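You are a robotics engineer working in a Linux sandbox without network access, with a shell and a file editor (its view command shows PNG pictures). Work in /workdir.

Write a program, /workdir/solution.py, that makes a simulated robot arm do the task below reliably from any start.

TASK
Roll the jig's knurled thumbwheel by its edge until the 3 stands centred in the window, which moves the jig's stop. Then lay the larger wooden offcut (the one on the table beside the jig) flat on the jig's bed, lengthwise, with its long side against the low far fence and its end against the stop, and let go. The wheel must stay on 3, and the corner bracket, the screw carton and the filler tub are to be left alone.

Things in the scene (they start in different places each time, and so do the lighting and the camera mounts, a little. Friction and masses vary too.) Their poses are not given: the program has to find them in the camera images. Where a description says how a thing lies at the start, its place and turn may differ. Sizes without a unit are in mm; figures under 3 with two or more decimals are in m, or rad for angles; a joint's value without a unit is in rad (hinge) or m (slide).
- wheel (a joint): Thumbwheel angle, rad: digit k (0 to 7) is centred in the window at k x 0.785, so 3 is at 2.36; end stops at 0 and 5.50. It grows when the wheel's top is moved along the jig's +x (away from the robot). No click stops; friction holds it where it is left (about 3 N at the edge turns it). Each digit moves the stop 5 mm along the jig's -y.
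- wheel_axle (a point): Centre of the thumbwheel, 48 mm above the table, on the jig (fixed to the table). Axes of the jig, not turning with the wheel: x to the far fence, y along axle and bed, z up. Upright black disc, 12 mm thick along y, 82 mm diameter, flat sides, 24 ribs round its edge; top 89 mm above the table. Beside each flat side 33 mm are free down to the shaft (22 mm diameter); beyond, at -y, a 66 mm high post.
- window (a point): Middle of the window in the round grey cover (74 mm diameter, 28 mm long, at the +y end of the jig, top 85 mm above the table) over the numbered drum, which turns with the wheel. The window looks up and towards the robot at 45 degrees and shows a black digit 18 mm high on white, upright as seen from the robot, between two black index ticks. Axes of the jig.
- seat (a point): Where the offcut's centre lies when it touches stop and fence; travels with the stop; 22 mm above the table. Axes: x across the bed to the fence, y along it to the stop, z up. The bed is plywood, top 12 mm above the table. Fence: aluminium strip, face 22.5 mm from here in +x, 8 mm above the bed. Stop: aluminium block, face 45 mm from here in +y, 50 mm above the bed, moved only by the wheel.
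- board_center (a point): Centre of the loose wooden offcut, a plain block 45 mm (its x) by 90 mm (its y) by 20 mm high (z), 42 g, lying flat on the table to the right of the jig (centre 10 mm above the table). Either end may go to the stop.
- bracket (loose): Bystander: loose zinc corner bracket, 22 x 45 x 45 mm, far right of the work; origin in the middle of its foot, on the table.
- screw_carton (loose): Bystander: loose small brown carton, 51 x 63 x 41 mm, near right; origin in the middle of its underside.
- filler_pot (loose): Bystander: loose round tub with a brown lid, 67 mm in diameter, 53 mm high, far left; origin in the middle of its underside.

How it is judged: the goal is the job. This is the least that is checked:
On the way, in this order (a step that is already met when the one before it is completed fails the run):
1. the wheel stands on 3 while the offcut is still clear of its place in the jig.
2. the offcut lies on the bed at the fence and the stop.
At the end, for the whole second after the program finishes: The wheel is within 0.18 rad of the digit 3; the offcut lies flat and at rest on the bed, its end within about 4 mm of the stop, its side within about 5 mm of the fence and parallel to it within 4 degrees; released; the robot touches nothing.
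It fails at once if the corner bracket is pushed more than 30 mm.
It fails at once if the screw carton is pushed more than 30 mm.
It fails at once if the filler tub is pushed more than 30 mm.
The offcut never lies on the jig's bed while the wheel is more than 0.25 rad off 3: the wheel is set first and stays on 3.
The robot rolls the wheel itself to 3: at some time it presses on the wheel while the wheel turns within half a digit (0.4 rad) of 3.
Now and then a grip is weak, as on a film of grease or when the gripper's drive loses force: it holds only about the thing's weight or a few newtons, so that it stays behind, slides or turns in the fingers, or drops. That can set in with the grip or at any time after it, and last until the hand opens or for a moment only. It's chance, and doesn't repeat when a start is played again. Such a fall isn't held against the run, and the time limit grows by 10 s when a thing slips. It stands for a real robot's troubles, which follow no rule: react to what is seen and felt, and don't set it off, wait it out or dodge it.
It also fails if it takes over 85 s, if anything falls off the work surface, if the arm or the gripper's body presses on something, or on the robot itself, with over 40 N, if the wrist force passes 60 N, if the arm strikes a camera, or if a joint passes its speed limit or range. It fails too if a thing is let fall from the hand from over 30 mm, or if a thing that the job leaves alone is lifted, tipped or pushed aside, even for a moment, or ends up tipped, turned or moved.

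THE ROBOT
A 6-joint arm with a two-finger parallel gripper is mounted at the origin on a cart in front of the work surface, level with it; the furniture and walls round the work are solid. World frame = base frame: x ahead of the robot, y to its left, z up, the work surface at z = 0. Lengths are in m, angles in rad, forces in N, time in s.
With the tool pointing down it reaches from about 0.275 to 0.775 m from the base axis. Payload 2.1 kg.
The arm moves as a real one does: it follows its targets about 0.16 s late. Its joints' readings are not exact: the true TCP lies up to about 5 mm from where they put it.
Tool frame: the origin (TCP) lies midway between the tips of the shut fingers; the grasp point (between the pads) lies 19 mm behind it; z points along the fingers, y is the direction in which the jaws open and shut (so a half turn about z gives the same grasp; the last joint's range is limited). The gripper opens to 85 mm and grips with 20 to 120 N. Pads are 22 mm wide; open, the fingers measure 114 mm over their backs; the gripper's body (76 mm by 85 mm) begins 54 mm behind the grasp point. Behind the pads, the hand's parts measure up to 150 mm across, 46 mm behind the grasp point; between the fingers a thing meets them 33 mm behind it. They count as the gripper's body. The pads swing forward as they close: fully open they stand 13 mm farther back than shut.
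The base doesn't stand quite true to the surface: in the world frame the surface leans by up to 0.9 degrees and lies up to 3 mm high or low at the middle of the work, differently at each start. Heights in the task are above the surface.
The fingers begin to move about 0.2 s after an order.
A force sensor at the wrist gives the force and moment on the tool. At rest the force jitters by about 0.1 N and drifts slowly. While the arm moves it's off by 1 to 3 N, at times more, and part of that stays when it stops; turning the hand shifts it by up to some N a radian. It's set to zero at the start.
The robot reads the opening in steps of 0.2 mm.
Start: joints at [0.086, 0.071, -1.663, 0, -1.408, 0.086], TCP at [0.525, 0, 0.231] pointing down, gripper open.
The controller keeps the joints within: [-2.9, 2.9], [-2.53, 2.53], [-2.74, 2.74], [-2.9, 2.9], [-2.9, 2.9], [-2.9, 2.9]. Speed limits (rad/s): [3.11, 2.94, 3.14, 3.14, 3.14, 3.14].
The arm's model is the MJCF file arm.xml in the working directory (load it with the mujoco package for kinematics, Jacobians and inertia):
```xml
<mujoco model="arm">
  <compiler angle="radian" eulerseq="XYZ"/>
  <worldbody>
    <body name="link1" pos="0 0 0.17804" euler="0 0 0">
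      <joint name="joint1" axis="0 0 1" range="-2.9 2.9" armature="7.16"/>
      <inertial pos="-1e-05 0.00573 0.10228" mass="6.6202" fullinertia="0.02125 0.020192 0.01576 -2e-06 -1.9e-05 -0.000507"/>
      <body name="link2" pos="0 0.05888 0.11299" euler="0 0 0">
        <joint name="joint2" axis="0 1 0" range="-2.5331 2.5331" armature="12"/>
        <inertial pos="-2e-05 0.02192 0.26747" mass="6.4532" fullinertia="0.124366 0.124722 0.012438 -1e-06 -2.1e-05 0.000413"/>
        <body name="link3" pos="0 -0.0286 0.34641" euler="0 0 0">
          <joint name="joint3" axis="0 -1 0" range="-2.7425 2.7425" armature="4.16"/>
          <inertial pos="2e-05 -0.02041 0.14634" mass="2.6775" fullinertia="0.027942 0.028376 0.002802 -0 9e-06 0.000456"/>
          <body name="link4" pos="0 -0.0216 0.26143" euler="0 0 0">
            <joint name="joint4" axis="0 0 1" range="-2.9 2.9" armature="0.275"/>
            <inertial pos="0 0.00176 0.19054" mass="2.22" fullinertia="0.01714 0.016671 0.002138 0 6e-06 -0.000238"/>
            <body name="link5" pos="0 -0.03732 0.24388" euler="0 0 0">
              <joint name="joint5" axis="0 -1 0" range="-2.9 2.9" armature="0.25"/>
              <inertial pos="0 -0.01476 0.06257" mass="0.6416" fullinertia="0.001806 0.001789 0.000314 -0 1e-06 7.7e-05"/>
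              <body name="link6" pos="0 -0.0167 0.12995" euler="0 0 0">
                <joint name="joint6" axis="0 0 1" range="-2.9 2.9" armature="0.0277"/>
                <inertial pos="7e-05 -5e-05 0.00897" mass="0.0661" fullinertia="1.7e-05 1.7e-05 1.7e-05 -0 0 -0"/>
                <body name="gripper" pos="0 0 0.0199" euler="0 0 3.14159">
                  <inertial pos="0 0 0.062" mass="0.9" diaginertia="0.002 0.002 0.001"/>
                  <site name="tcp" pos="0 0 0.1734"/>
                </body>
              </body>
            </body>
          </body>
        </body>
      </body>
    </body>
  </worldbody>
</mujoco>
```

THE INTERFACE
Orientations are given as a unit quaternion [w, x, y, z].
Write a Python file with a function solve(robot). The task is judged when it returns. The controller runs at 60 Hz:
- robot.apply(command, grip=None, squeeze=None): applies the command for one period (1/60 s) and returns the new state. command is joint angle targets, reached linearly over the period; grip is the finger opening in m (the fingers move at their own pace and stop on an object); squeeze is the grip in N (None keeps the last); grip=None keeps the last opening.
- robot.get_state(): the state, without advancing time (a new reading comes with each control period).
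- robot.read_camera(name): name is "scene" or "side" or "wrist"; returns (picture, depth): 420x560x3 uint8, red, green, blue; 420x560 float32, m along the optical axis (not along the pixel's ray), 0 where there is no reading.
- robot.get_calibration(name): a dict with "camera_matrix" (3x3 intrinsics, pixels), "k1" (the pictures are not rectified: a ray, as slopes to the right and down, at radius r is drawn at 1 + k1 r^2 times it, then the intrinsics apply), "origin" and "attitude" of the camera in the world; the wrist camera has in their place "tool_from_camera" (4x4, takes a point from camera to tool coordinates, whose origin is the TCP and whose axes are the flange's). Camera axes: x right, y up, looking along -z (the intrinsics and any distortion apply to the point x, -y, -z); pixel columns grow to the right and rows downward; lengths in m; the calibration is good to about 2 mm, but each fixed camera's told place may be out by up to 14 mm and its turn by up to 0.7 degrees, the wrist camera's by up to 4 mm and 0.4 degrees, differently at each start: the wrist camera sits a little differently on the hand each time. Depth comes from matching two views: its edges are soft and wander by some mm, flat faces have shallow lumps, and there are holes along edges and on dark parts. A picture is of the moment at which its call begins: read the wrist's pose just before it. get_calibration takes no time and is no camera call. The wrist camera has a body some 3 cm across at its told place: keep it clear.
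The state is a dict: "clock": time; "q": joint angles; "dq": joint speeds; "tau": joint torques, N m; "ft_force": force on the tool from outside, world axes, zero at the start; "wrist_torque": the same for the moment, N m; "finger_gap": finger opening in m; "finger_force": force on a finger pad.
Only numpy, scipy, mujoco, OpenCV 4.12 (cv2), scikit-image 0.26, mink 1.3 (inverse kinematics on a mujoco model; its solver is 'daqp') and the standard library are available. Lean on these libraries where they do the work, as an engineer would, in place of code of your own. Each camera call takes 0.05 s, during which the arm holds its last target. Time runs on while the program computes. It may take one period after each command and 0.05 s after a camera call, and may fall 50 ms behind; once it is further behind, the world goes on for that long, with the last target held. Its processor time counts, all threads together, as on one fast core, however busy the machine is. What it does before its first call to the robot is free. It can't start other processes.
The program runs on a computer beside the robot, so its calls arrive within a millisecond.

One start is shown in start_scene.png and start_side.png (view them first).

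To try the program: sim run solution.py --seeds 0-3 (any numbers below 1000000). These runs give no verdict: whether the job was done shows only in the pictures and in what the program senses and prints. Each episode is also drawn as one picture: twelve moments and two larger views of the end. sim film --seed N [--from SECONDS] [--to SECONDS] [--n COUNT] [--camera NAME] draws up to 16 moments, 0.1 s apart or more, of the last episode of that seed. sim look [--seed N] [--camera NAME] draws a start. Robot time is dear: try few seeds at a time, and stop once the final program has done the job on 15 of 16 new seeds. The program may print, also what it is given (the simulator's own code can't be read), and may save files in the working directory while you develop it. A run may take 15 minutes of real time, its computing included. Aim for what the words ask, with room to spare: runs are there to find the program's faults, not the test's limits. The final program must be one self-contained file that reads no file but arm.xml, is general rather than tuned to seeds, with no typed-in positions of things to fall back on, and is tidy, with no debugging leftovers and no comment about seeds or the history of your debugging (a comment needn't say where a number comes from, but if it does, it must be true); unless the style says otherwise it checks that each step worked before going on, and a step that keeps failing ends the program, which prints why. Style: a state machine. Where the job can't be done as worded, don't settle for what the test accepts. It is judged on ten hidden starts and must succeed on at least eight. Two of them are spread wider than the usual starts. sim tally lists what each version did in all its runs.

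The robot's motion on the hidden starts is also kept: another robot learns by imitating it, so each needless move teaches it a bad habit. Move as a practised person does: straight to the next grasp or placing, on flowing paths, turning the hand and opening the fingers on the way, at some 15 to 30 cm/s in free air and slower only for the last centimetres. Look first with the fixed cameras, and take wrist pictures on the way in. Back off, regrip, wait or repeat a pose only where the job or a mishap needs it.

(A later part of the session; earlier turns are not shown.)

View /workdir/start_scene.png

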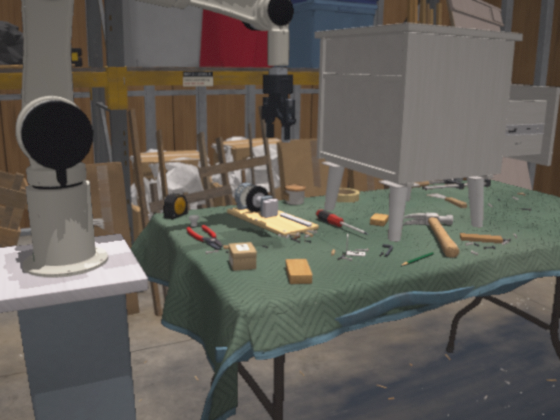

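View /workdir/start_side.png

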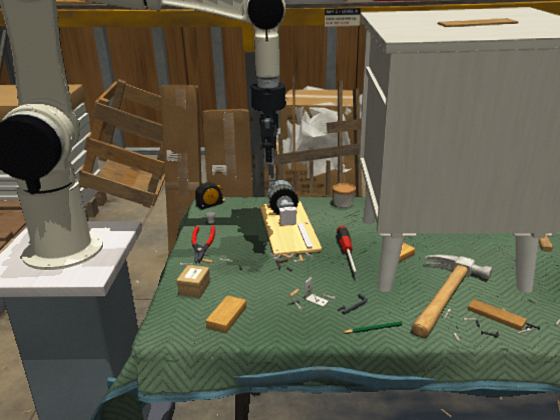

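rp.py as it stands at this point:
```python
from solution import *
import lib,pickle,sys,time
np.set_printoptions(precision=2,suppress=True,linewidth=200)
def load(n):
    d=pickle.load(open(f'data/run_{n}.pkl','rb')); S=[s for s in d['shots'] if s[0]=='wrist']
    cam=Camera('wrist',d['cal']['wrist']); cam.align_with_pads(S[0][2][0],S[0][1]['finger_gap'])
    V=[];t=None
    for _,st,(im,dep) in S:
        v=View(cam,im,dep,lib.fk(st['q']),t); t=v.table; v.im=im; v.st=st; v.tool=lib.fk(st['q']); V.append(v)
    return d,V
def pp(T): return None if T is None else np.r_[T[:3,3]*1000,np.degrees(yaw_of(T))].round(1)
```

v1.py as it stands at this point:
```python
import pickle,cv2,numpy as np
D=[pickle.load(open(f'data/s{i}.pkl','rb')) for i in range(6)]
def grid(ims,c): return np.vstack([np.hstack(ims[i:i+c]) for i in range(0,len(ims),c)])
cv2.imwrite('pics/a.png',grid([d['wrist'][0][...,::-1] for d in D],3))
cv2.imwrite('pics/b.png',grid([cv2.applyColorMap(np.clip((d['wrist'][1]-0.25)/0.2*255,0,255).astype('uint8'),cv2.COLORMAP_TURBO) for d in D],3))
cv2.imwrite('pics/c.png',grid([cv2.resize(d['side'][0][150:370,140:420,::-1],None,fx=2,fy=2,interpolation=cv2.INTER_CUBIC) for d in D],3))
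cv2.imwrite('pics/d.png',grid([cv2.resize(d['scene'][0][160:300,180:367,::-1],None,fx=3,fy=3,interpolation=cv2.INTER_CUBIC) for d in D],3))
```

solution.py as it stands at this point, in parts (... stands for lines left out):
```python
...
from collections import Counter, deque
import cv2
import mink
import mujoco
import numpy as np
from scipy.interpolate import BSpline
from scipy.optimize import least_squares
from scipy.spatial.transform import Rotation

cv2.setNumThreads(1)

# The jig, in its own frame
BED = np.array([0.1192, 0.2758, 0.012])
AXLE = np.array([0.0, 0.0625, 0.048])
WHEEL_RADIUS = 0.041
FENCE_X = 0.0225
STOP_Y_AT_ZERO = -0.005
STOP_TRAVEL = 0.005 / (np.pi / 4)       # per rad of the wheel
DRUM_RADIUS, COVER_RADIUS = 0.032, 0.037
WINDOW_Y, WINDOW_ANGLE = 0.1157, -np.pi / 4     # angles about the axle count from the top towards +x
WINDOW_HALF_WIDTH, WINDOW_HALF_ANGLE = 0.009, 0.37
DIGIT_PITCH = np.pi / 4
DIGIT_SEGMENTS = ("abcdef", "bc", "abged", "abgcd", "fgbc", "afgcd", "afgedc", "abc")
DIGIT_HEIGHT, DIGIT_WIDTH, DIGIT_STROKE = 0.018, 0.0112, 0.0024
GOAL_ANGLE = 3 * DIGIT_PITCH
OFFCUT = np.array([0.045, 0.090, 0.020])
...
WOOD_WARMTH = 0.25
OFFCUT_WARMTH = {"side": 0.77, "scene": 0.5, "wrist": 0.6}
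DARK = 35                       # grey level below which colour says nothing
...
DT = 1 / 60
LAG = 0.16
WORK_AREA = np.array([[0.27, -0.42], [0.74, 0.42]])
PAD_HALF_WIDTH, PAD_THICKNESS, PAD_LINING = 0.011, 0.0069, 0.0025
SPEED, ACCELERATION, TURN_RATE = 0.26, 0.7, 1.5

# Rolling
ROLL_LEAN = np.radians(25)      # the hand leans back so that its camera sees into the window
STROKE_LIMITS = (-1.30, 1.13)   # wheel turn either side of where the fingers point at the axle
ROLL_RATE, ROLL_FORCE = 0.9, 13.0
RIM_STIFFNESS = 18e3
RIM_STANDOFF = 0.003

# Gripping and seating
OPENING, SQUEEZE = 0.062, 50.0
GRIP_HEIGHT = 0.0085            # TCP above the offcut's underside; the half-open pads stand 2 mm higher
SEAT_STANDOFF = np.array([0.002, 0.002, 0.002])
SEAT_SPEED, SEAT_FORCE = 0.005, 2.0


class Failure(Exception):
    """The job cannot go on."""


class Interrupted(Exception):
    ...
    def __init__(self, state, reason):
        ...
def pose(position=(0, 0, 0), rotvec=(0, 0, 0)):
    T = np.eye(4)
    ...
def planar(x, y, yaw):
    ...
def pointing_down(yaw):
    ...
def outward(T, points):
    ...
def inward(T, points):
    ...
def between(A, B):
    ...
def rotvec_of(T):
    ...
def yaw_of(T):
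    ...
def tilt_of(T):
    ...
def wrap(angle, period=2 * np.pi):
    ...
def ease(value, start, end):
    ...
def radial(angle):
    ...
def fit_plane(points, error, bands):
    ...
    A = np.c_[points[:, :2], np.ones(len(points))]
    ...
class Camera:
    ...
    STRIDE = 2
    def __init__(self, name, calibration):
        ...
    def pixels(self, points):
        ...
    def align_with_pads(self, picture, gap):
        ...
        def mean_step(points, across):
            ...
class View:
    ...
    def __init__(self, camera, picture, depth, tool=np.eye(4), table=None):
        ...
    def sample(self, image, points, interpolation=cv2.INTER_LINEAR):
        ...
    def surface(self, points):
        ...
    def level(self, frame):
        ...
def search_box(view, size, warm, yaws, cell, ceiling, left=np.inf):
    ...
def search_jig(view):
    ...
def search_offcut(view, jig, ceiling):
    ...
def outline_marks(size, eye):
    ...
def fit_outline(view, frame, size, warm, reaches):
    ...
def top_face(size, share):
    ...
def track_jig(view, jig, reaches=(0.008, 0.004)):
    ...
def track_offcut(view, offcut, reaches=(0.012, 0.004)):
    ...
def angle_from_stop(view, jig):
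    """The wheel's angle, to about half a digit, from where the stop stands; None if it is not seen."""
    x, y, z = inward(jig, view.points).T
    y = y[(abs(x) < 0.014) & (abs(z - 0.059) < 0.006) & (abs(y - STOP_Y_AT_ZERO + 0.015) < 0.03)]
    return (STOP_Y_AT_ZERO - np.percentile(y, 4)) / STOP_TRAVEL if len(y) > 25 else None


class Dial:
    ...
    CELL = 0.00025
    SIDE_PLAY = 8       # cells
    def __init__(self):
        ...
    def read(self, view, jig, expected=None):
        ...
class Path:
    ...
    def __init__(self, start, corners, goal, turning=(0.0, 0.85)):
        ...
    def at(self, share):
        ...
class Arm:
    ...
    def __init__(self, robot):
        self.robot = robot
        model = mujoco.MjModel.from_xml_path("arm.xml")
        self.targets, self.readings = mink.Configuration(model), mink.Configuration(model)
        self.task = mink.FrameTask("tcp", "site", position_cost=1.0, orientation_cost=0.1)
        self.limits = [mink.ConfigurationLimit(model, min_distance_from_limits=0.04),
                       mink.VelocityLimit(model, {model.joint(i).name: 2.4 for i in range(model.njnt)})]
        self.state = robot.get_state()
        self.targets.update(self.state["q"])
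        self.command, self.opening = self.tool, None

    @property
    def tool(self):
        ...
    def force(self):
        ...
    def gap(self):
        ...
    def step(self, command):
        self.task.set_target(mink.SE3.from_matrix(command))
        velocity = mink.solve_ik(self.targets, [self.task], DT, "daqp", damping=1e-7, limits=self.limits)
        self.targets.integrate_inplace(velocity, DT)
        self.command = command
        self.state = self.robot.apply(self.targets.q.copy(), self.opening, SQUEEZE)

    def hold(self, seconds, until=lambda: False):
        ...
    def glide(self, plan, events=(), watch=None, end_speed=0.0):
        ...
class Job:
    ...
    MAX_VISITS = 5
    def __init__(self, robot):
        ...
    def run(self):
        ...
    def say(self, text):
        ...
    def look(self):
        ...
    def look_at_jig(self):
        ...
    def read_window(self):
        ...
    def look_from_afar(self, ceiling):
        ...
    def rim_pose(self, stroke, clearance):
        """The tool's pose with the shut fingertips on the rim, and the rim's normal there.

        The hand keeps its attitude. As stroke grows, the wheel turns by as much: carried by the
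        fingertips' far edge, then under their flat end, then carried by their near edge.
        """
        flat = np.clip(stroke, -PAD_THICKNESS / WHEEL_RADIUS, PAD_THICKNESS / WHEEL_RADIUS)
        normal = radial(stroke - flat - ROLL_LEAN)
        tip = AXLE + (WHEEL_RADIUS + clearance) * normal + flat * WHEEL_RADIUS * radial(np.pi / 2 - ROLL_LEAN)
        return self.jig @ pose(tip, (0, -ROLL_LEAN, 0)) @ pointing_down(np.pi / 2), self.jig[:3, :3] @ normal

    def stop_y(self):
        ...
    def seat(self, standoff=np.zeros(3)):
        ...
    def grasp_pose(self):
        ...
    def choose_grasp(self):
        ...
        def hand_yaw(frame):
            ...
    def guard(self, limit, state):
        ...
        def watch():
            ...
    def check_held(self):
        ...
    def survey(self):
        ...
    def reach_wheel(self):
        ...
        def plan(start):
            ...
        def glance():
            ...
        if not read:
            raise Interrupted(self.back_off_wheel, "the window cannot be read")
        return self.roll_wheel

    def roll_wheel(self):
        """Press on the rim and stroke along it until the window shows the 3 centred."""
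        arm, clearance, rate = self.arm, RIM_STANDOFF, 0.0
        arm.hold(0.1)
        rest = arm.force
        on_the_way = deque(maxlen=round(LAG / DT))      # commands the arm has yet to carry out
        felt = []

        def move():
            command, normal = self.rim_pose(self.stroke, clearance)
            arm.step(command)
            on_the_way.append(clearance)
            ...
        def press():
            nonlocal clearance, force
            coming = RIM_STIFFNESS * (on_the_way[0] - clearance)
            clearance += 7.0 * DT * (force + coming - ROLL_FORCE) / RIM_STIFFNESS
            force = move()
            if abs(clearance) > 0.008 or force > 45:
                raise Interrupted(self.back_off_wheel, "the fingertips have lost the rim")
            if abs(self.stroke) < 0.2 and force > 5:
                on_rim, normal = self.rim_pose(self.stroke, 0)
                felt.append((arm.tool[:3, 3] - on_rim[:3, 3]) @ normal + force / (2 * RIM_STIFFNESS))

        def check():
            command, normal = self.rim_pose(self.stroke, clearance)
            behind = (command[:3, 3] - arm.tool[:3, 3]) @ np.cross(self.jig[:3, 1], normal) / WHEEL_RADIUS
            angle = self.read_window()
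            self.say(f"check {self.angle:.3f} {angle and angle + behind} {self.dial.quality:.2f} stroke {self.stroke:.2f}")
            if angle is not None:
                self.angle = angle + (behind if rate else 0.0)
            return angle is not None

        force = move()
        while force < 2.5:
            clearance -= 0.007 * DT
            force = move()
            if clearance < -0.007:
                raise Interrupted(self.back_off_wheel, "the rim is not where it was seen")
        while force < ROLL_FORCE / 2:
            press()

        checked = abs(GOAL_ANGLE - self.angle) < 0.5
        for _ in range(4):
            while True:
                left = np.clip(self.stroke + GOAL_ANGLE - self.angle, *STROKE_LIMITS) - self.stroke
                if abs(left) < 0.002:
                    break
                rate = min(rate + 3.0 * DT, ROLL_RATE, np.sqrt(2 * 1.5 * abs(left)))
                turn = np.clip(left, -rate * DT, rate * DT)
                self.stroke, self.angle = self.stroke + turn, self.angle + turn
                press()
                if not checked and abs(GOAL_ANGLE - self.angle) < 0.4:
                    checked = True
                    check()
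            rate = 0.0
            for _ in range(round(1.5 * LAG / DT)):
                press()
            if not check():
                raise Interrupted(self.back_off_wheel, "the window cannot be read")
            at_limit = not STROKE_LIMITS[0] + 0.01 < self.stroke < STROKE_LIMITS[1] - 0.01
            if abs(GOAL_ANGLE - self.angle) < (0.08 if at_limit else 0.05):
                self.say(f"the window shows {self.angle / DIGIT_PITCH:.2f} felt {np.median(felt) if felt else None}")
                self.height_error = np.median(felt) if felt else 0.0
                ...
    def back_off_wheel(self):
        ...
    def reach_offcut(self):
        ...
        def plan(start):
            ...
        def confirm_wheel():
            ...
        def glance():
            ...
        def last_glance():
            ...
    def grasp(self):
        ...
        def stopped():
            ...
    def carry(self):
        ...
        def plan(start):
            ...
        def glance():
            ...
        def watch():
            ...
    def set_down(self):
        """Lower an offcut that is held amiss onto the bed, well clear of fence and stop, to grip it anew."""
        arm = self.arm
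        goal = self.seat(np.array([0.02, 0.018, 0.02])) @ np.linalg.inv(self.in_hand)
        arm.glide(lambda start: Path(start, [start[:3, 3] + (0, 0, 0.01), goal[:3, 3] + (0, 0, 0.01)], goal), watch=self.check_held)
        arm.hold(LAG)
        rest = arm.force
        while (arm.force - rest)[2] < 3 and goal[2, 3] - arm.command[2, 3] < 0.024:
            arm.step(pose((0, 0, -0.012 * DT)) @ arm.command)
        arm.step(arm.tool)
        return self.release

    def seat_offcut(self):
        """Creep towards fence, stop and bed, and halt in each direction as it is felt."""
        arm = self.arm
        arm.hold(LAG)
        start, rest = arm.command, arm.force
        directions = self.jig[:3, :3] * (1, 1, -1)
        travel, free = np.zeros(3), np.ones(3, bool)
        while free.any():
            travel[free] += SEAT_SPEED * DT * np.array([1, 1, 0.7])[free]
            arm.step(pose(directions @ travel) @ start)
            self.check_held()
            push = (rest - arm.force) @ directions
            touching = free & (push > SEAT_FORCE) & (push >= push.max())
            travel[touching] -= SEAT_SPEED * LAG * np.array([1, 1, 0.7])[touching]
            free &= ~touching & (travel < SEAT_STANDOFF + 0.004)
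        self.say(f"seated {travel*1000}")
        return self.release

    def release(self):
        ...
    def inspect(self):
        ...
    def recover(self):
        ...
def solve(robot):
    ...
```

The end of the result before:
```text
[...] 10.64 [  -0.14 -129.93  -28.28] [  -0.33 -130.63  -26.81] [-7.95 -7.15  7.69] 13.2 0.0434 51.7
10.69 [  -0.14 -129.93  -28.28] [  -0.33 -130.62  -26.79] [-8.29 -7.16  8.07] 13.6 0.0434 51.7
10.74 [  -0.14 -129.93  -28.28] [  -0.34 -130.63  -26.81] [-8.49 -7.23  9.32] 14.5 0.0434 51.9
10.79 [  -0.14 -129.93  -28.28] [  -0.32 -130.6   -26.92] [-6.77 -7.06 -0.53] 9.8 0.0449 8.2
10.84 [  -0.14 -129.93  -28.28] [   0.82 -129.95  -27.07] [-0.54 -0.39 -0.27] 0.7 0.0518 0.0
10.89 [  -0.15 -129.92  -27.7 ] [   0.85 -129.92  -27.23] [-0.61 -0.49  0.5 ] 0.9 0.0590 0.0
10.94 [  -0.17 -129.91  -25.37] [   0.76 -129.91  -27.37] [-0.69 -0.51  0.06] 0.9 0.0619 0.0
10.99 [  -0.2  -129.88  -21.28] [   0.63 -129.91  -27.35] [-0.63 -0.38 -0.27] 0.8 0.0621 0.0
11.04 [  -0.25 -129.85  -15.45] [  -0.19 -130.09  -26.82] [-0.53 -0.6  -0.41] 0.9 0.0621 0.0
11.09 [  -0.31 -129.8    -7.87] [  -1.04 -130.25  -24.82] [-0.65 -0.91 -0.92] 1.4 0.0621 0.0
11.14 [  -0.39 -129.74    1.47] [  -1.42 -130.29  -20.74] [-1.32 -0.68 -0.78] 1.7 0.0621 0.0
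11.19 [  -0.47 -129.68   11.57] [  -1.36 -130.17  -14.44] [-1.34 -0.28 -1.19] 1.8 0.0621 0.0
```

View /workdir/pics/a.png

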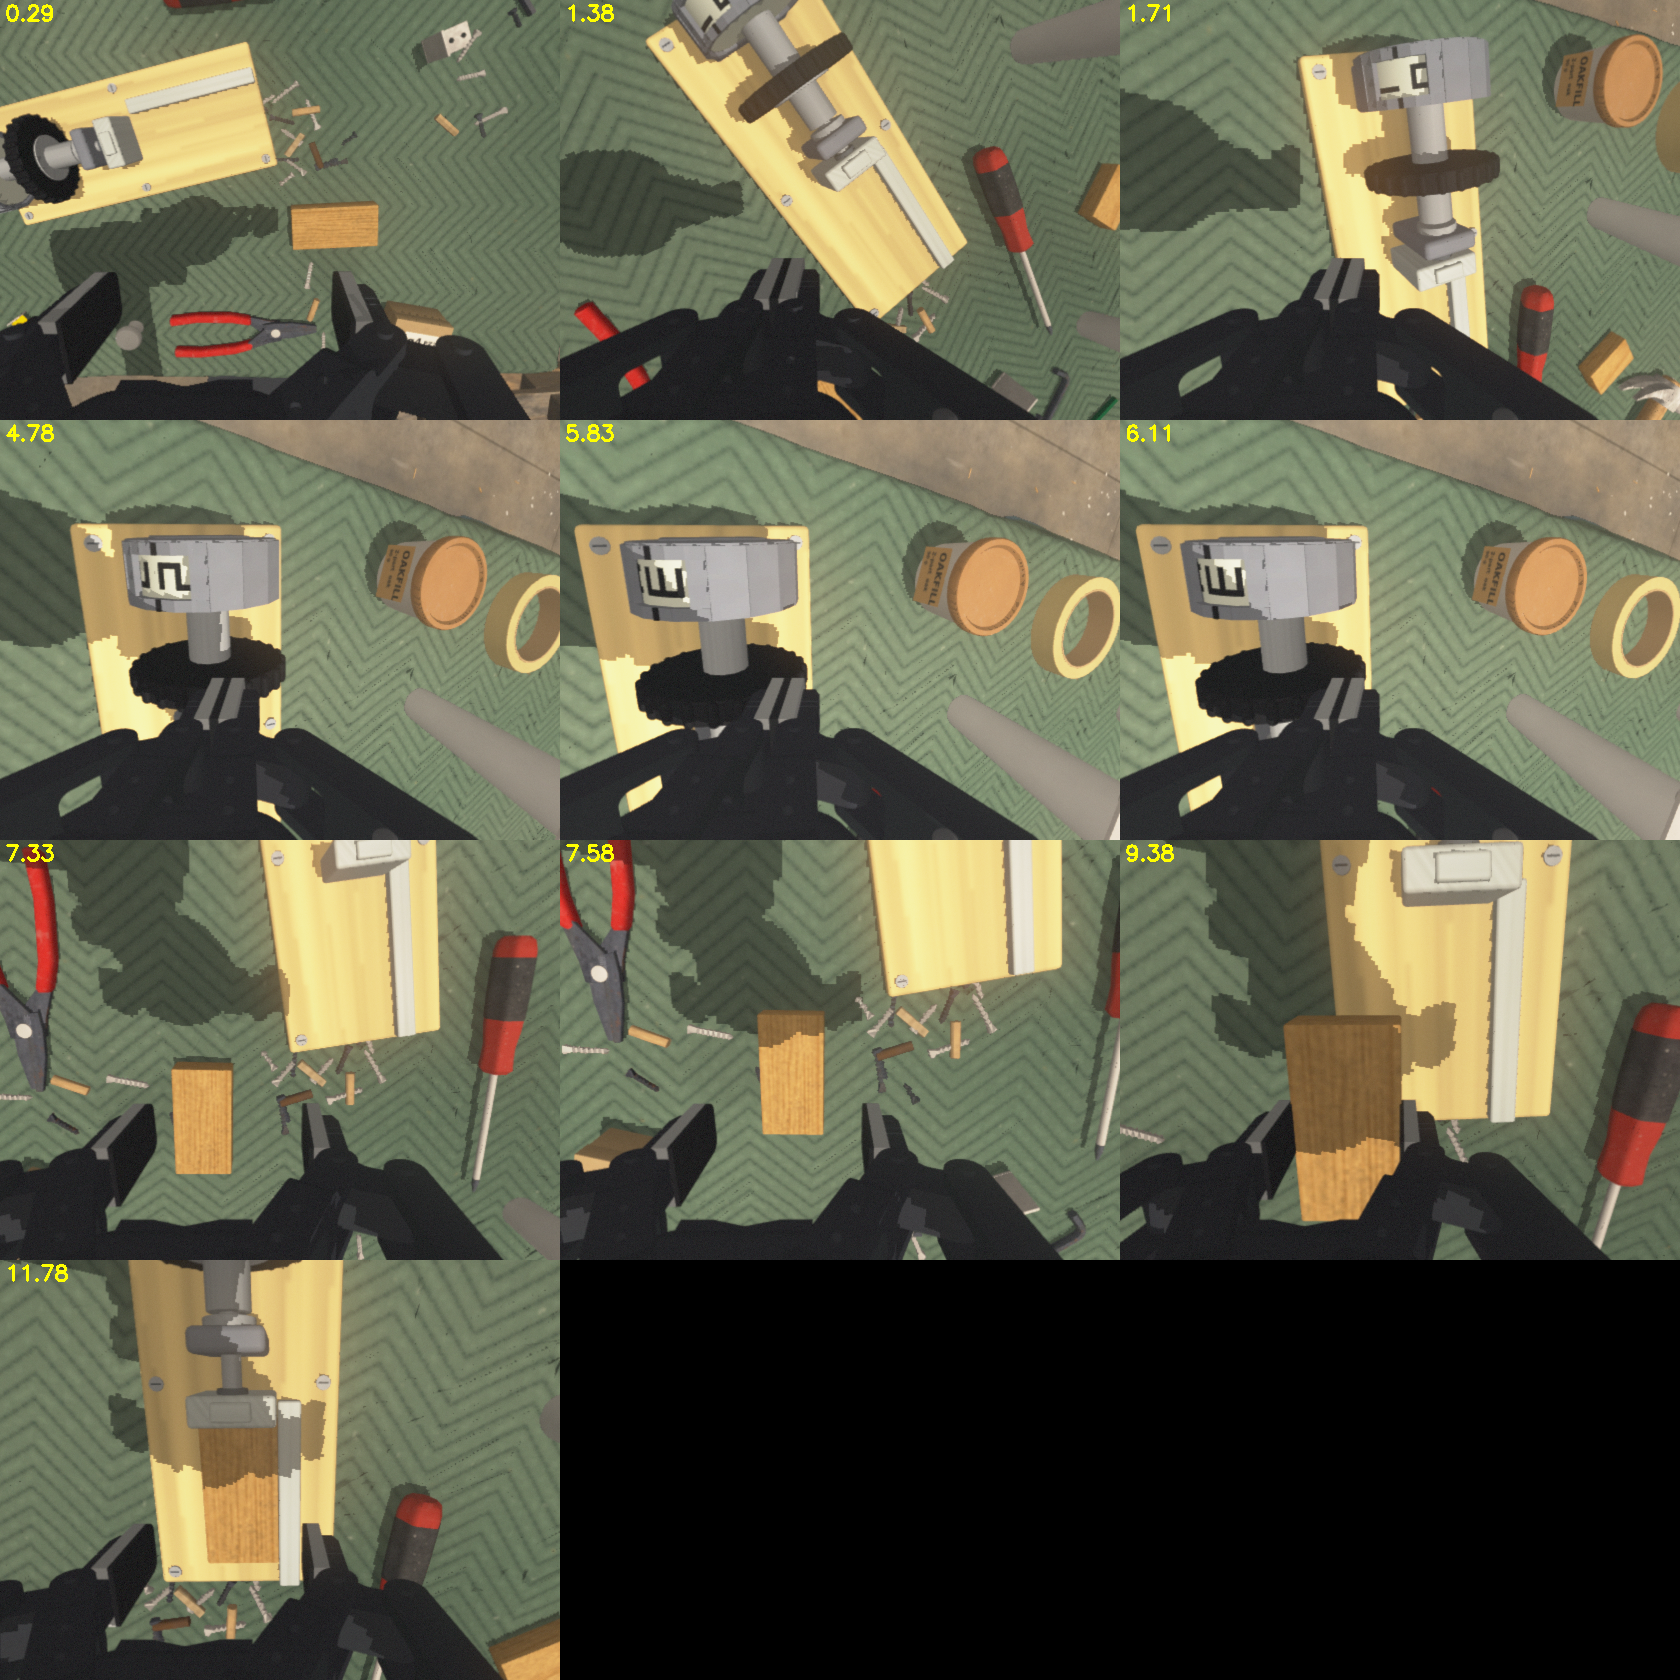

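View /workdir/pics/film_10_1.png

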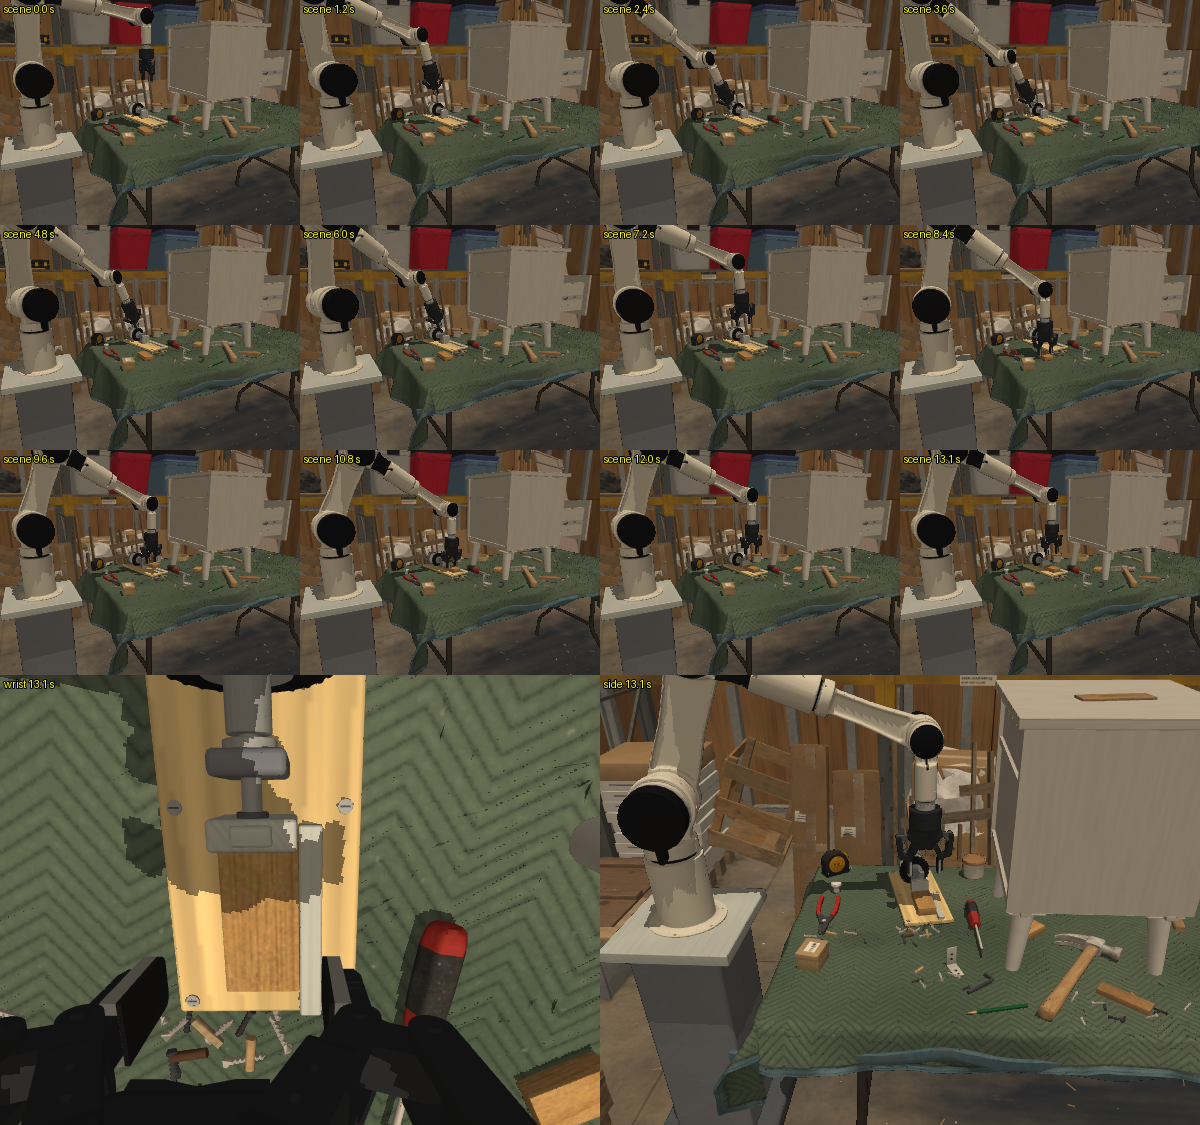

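```bash
cd /workdir; cat > v13.py <<'E'
from rp import *
ims=[]
for n in (1522,1523):
  d,V=load(n); J=track_jig(V[2],track_jig(V[0],search_jig(V[0])))
  for v,held in ((V[8],1),(V[9],0)):
    Jv=track_jig(v,J)
    o=v.tool@np.linalg.inv(pose((0,0,.0085))@pointing_down(np.pi/2)) if held else Jv@pose((0,-.067,.012))
    o=track_offcut(v,o,(.01,.003)); print(pp(Jv),pp(between(Jv,o)),(between(v.tool,o)[:3,3]*1000))
    im=cv2.resize(v.im[0:400,130:400,::-1],None,fx=3.3,fy=3.3,interpolation=cv2.INTER_CUBIC)
    def line(F,P,c=(0,0,255)):
        uv=v.camera.pixels(inward(v.pose,outward(F,np.array(P))))
        cv2.polylines(im,[np.int32(((uv-(130,0)+.5)*3.3-.5)*16)],False,c,1,cv2.LINE_AA,4)
    ys=STOP_Y_AT_ZERO-2.35*STOP_TRAVEL; line(Jv,[[-.022,ys,.012],[-.022,ys,.062],[.022,ys,.062],[.022,ys,.012],[-.022,ys,.012]])
    line(Jv,[[.0225,-.02,.02],[.0225,-.14,.02]])
    R=np.array([[1,1,1],[1,-1,1],[-1,-1,1],[-1,1,1],[1,1,1]])
    line(Jv,R*BED*[.5,.5,1],(255,0,0)); line(o,R*OFFCUT*[.5,.5,1],(0,255,0)); line(o,R*OFFCUT*[.5,.5,0],(255,255,0))
    ims.append(im)
cv2.imwrite('pics/a.png',np.hstack(ims[2:]));cv2.imwrite('pics/b.png',np.hstack(ims[:2]))
E
python v13.py
```

View /workdir/pics/a.png

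```text
[568.5  39.3   3.9 -13.5] [ -21.2 -111.8   46.3   -9.2] [-1.43  0.85 10.12]
[568.1  39.2   3.9 -13.2] [ -0.8 -66.8  12.   -0.2] [-2.36 -0.87 76.23]
[566.3 131.   -0.7  13.5] [ -48.3 -112.9   47.4   -1.9] [-0.3   0.94 10.86]
[567.1 131.1  -0.9  13.5] [ -0.5 -66.4  12.   -0.5] [-0.28 -1.36 78.98]
```

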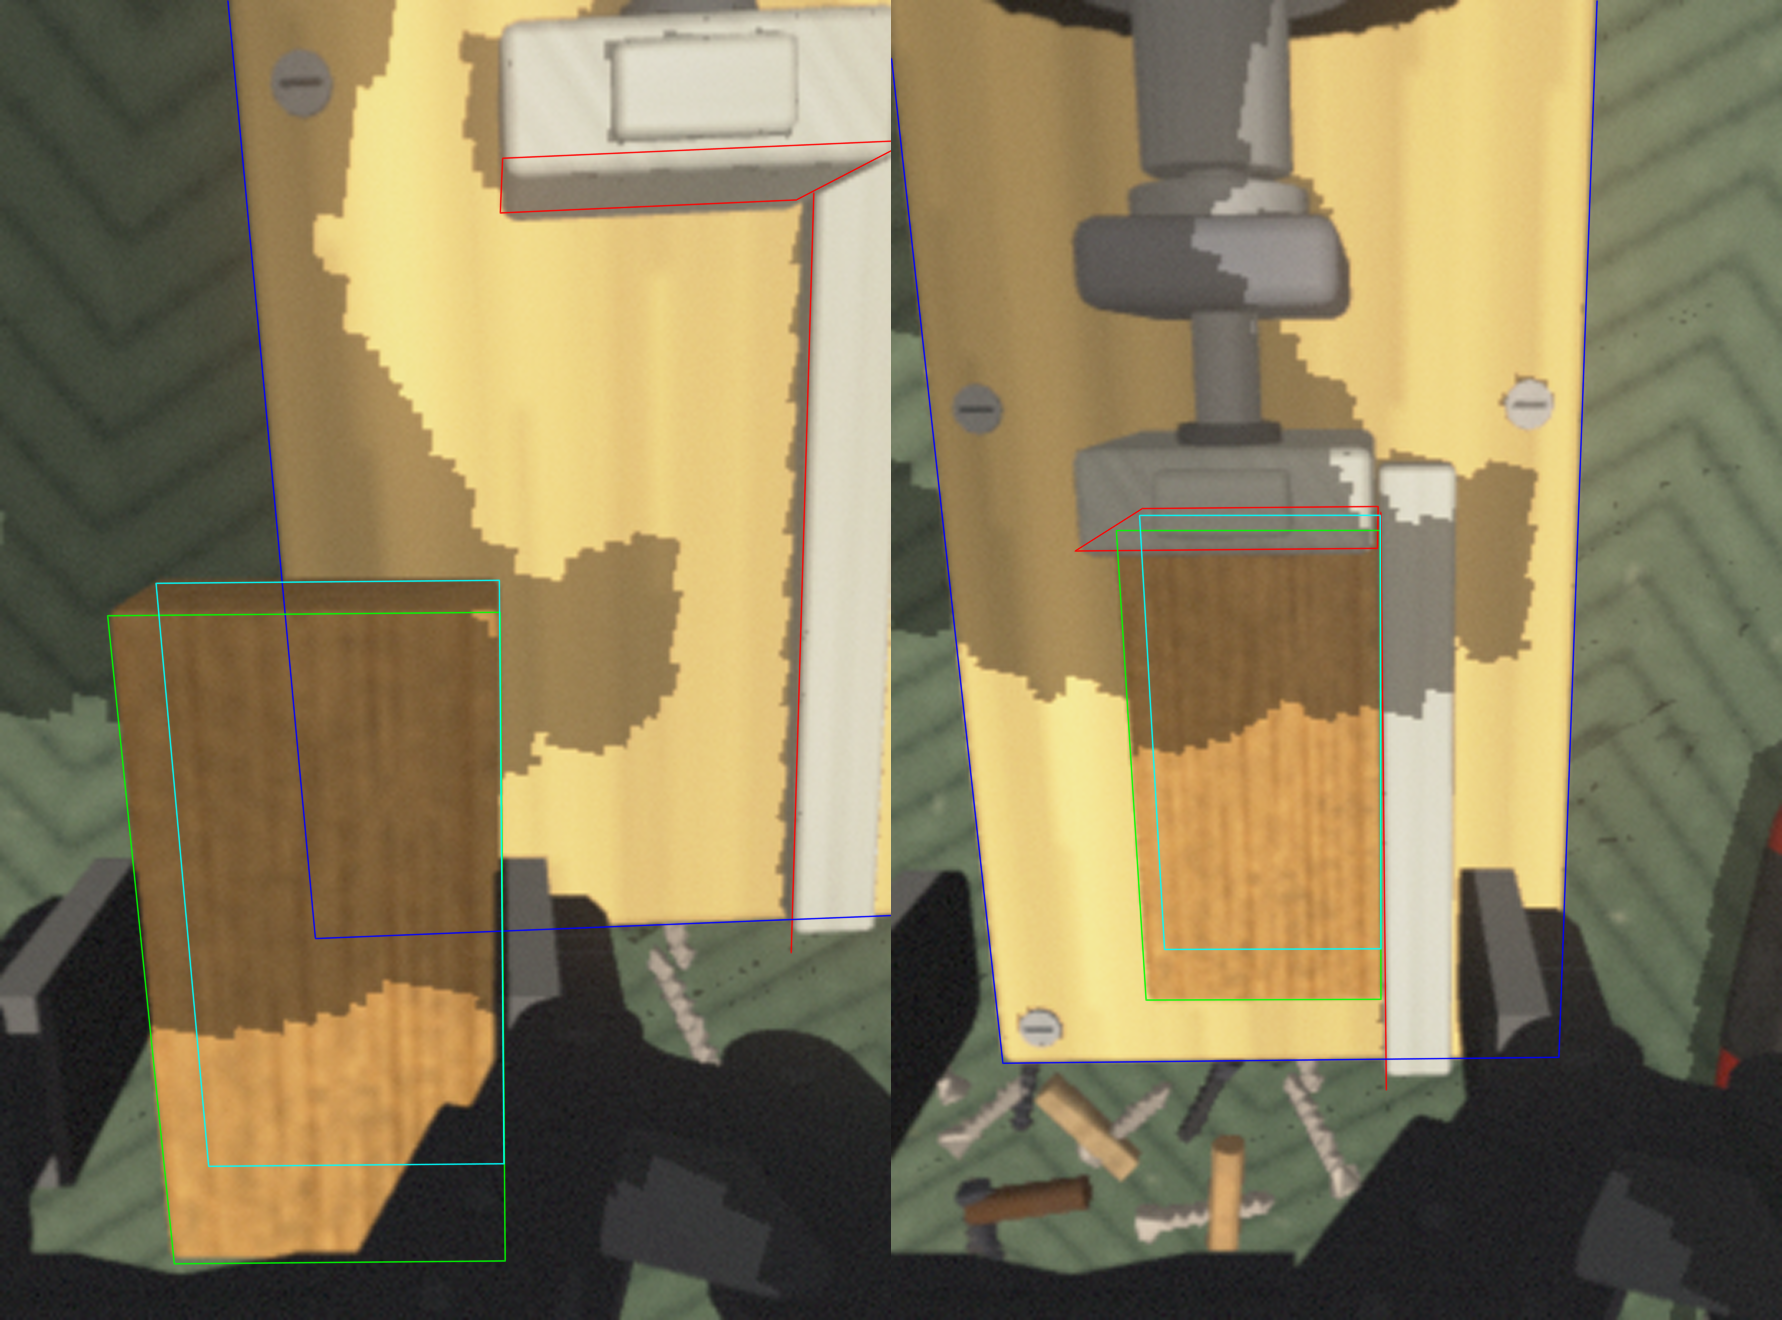

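```bash
cd /workdir; cat > v14.py <<'E'
from rp import *
for n in sys.argv[1:]:
  d,V=load(n); J=track_jig(V[2],track_jig(V[0],search_jig(V[0]))); out=[]
  a=radial(np.array(-ROLL_LEAN)); t=radial(np.array(np.pi/2-ROLL_LEAN))
  for q,g,s in d['log']:
    if s['finger_gap']<.002 and s['finger_force']>1:
        def prof(q):
            p=inward(J,lib.fk(q)[:3,3])-AXLE; u,w=p@t,p@a; f=np.clip(u,-.0069,.0069); al=np.arctan2(u-f,w); return al+f/.041,np.hypot(u-f,w),al
        st,r,al=prof(s['q']); F=s['ft_force']@J[:3,:3]@radial(np.array(al-ROLL_LEAN)); out.append((st,(r+F/45e3)*1000,F))
  out=np.array(out); print(n)
  print(' '.join('%.1f:%.1f(%d)'%(b,np.median(out[k,1]),np.median(out[k,2])) for b in np.arange(-1.3,1.2,.1) if (k:=abs(out[:,0]-b)<.05).any()))
E
python v14.py 1363 1522 1523
```

```text
1363
-0.7:40.5(13) -0.6:40.4(12) -0.5:40.6(17) -0.4:40.7(18) -0.3:40.9(16) -0.2:41.1(15) -0.1:41.2(12) 0.0:41.1(10) 0.1:41.2(13) 0.2:41.2(11) 0.3:41.1(8) 0.4:41.0(7) 0.5:40.9(6) 0.6:40.8(6)
1522
-0.6:40.2(14) -0.5:40.3(18) -0.4:40.5(19) -0.3:40.7(18) -0.2:40.9(16) -0.1:41.0(13) 0.0:40.9(10) 0.1:41.0(14) 0.2:41.0(12) 0.3:40.9(8) 0.4:40.8(7) 0.5:40.8(7) 0.6:40.7(6)
1523
-1.0:40.2(9) -0.9:39.4(1) -0.8:39.3(5) -0.7:39.3(7) -0.6:39.4(9) -0.5:39.6(15) -0.4:40.1(26) -0.3:40.7(34) -0.2:41.5(35) -0.1:42.1(29) 0.0:42.3(21) 0.1:42.2(14) 0.2:41.7(7) 0.3:41.2(3) 0.4:40.7(3) 0.5:40.0(3) 0.6:39.7(2) 0.7:39.3(2) 0.8:39.1(2) 0.9:39.1(4) 1.0:39.4(5)
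```

```bash
cd /workdir; python - <<'E'
s=open('solution.py').read()
def rep(a,b,n=1):
    global s
    assert s.count(a)>=1,a
    s=s.replace(a,b)
def cut(a,b,new):
    global s
    i=s.index(a); j=s.index(b,i); s=s[:i]+new+s[j:]
rep("STOP_Y_AT_ZERO = -0.005","STOP_Y_AT_ZERO = -0.007")
rep("    return (STOP_Y_AT_ZERO - np.percentile(y, 4)) / STOP_TRAVEL if len(y) > 25 else None",
"""    if len(y) < 25:
        return None
    face = np.percentile(y, 4) - 0.0015     # the depth picture rounds the edge off
    return (STOP_Y_AT_ZERO - face) / STOP_TRAVEL""")
rep("WHEEL_RADIUS = 0.041\n","WHEEL_RADIUS = 0.041\nRIB_SINK = 0.001                        # how far an edge sinks between the ribs, on average\n")
rep("        tip = AXLE + (WHEEL_RADIUS + clearance) * normal + flat","        radius = WHEEL_RADIUS - RIB_SINK * ease(abs(stroke), 0.15, 0.65)\n        tip = AXLE + (radius + clearance) * normal + flat")
rep("RIM_STIFFNESS = 18e3","RIM_STIFFNESS = 20e3")
rep("clearance += 7.0 * DT","clearance += 15.0 * DT")
rep("rate = min(rate + 3.0 * DT, ROLL_RATE, np.sqrt(2 * 1.5 * abs(left)))","""easing = 1 - 0.65 * ease(abs(force - ROLL_FORCE), 4, 10)
                rate = min(rate + 2.0 * DT, ROLL_RATE * easing, np.sqrt(2 * 1.5 * abs(left)))""")
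rep("0.9, 13.0","0.8, 13.0")
rep("self.height_error = np.median(felt) if felt else 0.0","self.height_error = np.median(felt) if felt else self.height_error")
rep("SEAT_STANDOFF = np.array([0.002, 0.002, 0.002])\nSEAT_SPEED, SEAT_FORCE = 0.005, 2.0","SEAT_STANDOFF = np.array([0.0025, 0.0025, 0.002])\nSEAT_SPEED, SEAT_FORCE = 0.005, 2.5")
cut("        arm.hold(LAG)\n        start, rest = arm.command, arm.force\n        directions","        self.say(f\"seated",'''        start, rest = arm.command, arm.steady_force
        directions = self.jig[:3, :3] * (1, 1, -1)
        travel, free = np.zeros(3), np.ones(3, bool)
        while free.any():
            arm.step(pose(directions @ travel) @ start)
            self.check_held()
            push = (rest - arm.force) @ directions
            touching = free & (push > SEAT_FORCE) & (push > 0.7 * push.max())
            free &= ~touching & (travel < SEAT_STANDOFF + 0.005)
            yielding = np.maximum(push - SEAT_FORCE, 0) * 0.0002
            travel += np.where(free, SEAT_SPEED, -yielding) * DT - touching * SEAT_SPEED * LAG
        arm.step(pose(directions @ travel) @ start)
''')
rep("        self.command, self.opening = self.tool, None\n","        self.command, self.opening = self.tool, None\n        self.steady_force = self.force\n")
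rep("self.opening, SQUEEZE)\n","self.opening, SQUEEZE)\n        self.steady_force = 0.85 * self.steady_force + 0.15 * self.force\n")
rep("        arm.hold(0.1)\n        rest = arm.force\n","        rest = arm.steady_force\n")
open('solution.py','w').write(s)
E
cat solution.py rec_tail.py > dev.py; sim run dev.py --seeds 2-5
```

```text
seed 2: ran (12.86 s, 0.07 s of it while the program computed)
  peaks (forces smoothed over 0.04 s; joint_speed as a share of its limit): {'wrist_N': 25.65, 'joint_speed': 0.57}
  printed:
      0.0 s  wrist camera shift [ 3.6 -0.3 -0.6]
      1.0 s  glance 0.7219813348396125 0.8671875 0.9008757472038269
      1.3 s  glance 0.8671875 0.8515625 0.8428263068199158
      4.4 s  check 1.966 1.9402231433851853 0.97 stroke 0.31
      5.6 s  check 2.355 2.3335740548213617 0.96 stroke 0.72
      5.6 s  the window shows 2.98 felt -0.0005080002421400437
      5.9 s  confirm 2.34375 0.9573583602905273
      7.1 s  offcut [ 1.8 -3.2 -0.2]
      7.3 s  offcut [ 0.   0.6 -0.3]
      9.4 s  in hand [ 0.8 -0.8 -0.2] lift 0.042
     10.5 s  seated [2.60048653 1.98919959 2.04568599]
     11.5 s  the offcut lies 0.5 mm from the fence and -0.3 mm from the stop, -0.0 degrees askew z -0.3 stop 2.4064827371834174
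     11.5 s  done
    data/run_1668.pkl
seed 3: ran (14.84 s, 0.21 s of it while the program computed)
  peaks (forces smoothed over 0.04 s; joint_speed as a share of its limit): {'wrist_N': 25.71, 'joint_speed': 0.45}
  printed:
      0.0 s  wrist camera shift [0.2 0.1 2.4]
      1.1 s  glance 0.057136585234356 0.1171875 0.9279287457466125
      1.5 s  glance 0.1171875 0.125 0.9523698687553406
      5.7 s  check 1.964 1.9906261412262205 0.97 stroke 0.65
      7.0 s  check 2.355 2.3261116897157468 0.95 stroke 1.01
      7.0 s  the window shows 2.98 felt 0.0002508529832184385
      7.2 s  confirm 2.34375 0.9457864761352539
      8.8 s  offcut [-1.5 -1.2  1.2]
      9.1 s  offcut [-0.1 -0.2 -0.2]
     11.2 s  in hand [ 0.8 -0.2 -0.2] lift 0.042
     12.4 s  seated [2.85859854 2.156672   2.25899782]
     13.4 s  the offcut lies 1.0 mm from the fence and -0.1 mm from the stop, -0.3 degrees askew z -0.1 stop 2.4549699358734864
     13.4 s  done
    data/run_1667.pkl
seed 4: ran (14.74 s, 0.09 s of it while the program computed)
  peaks (forces smoothed over 0.04 s; joint_speed as a share of its limit): {'wrist_N': 24.24, 'joint_speed': 0.44}
  printed:
      0.0 s  wrist camera shift [-0.3  0.3 -2.2]
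      1.3 s  glance 1.2070538862185929 None 0
      1.6 s  glance 1.2070538862185929 0.8671875 0.9530172348022461
      4.7 s  check 1.964 1.9492397096340948 0.97 stroke 0.30
      5.8 s  check 2.354 2.339477950848204 0.96 stroke 0.71
      5.8 s  the window shows 2.99 felt 0.0007470844361875438
      6.1 s  confirm 2.3515625 0.9565851092338562
      8.1 s  offcut [3.9 2.6 0.4]
      8.3 s  offcut [ 0.5 -0.1  0.1]
     11.0 s  in hand [ 1.1 -0.5 -0.1] lift 0.08
     12.4 s  seated [ 1.04977374 -1.11086329  4.02001339]
     13.4 s  the offcut lies 0.3 mm from the fence and -1.7 mm from the stop, -0.0 degrees askew z -0.1 stop 2.439257575481295
     13.4 s  done
    data/run_1669.pkl
seed 5: ran (14.22 s, 0.18 s of it while the program computed)
  peaks (forces smoothed over 0.04 s; joint_speed as a share of its limit): {'wrist_N': 24.49, 'joint_speed': 0.38}
  printed:
      0.0 s  wrist camera shift [-2.6 -0.8 -0.4]
      1.1 s  glance 0.04465514432844731 None 0
      1.4 s  glance 0.04465514432844731 0.0703125 0.9387157559394836
      5.5 s  check 1.958 2.006980091486216 0.97 stroke 0.66
      6.6 s  check 2.355 2.336926352759276 0.95 stroke 1.01
      6.6 s  the window shows 2.98 felt 0.0011760740624991682
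      6.9 s  confirm 2.34375 0.9535262584686279
      8.4 s  offcut [-1.5  1.4  0.6]
      8.6 s  offcut [0.4 0.1 0.2]
     10.6 s  in hand [ 0.6 -1.2 -0. ] lift 0.042
     11.8 s  seated [2.77618379 1.76547724 2.0893141 ]
     12.8 s  the offcut lies 0.6 mm from the fence and -0.4 mm from the stop, -0.2 degrees askew z -0.2 stop 2.4915039460208828
     12.8 s  done
    data/run_1670.pkl
seed 2 drawn, picture: /workdir/pics/film_14_2.png
seed 3 drawn, picture: /workdir/pics/film_14_3.png
seed 4 drawn, picture: /workdir/pics/film_14_4.png
seed 5 drawn, picture: /workdir/pics/film_14_5.png
4 run
```

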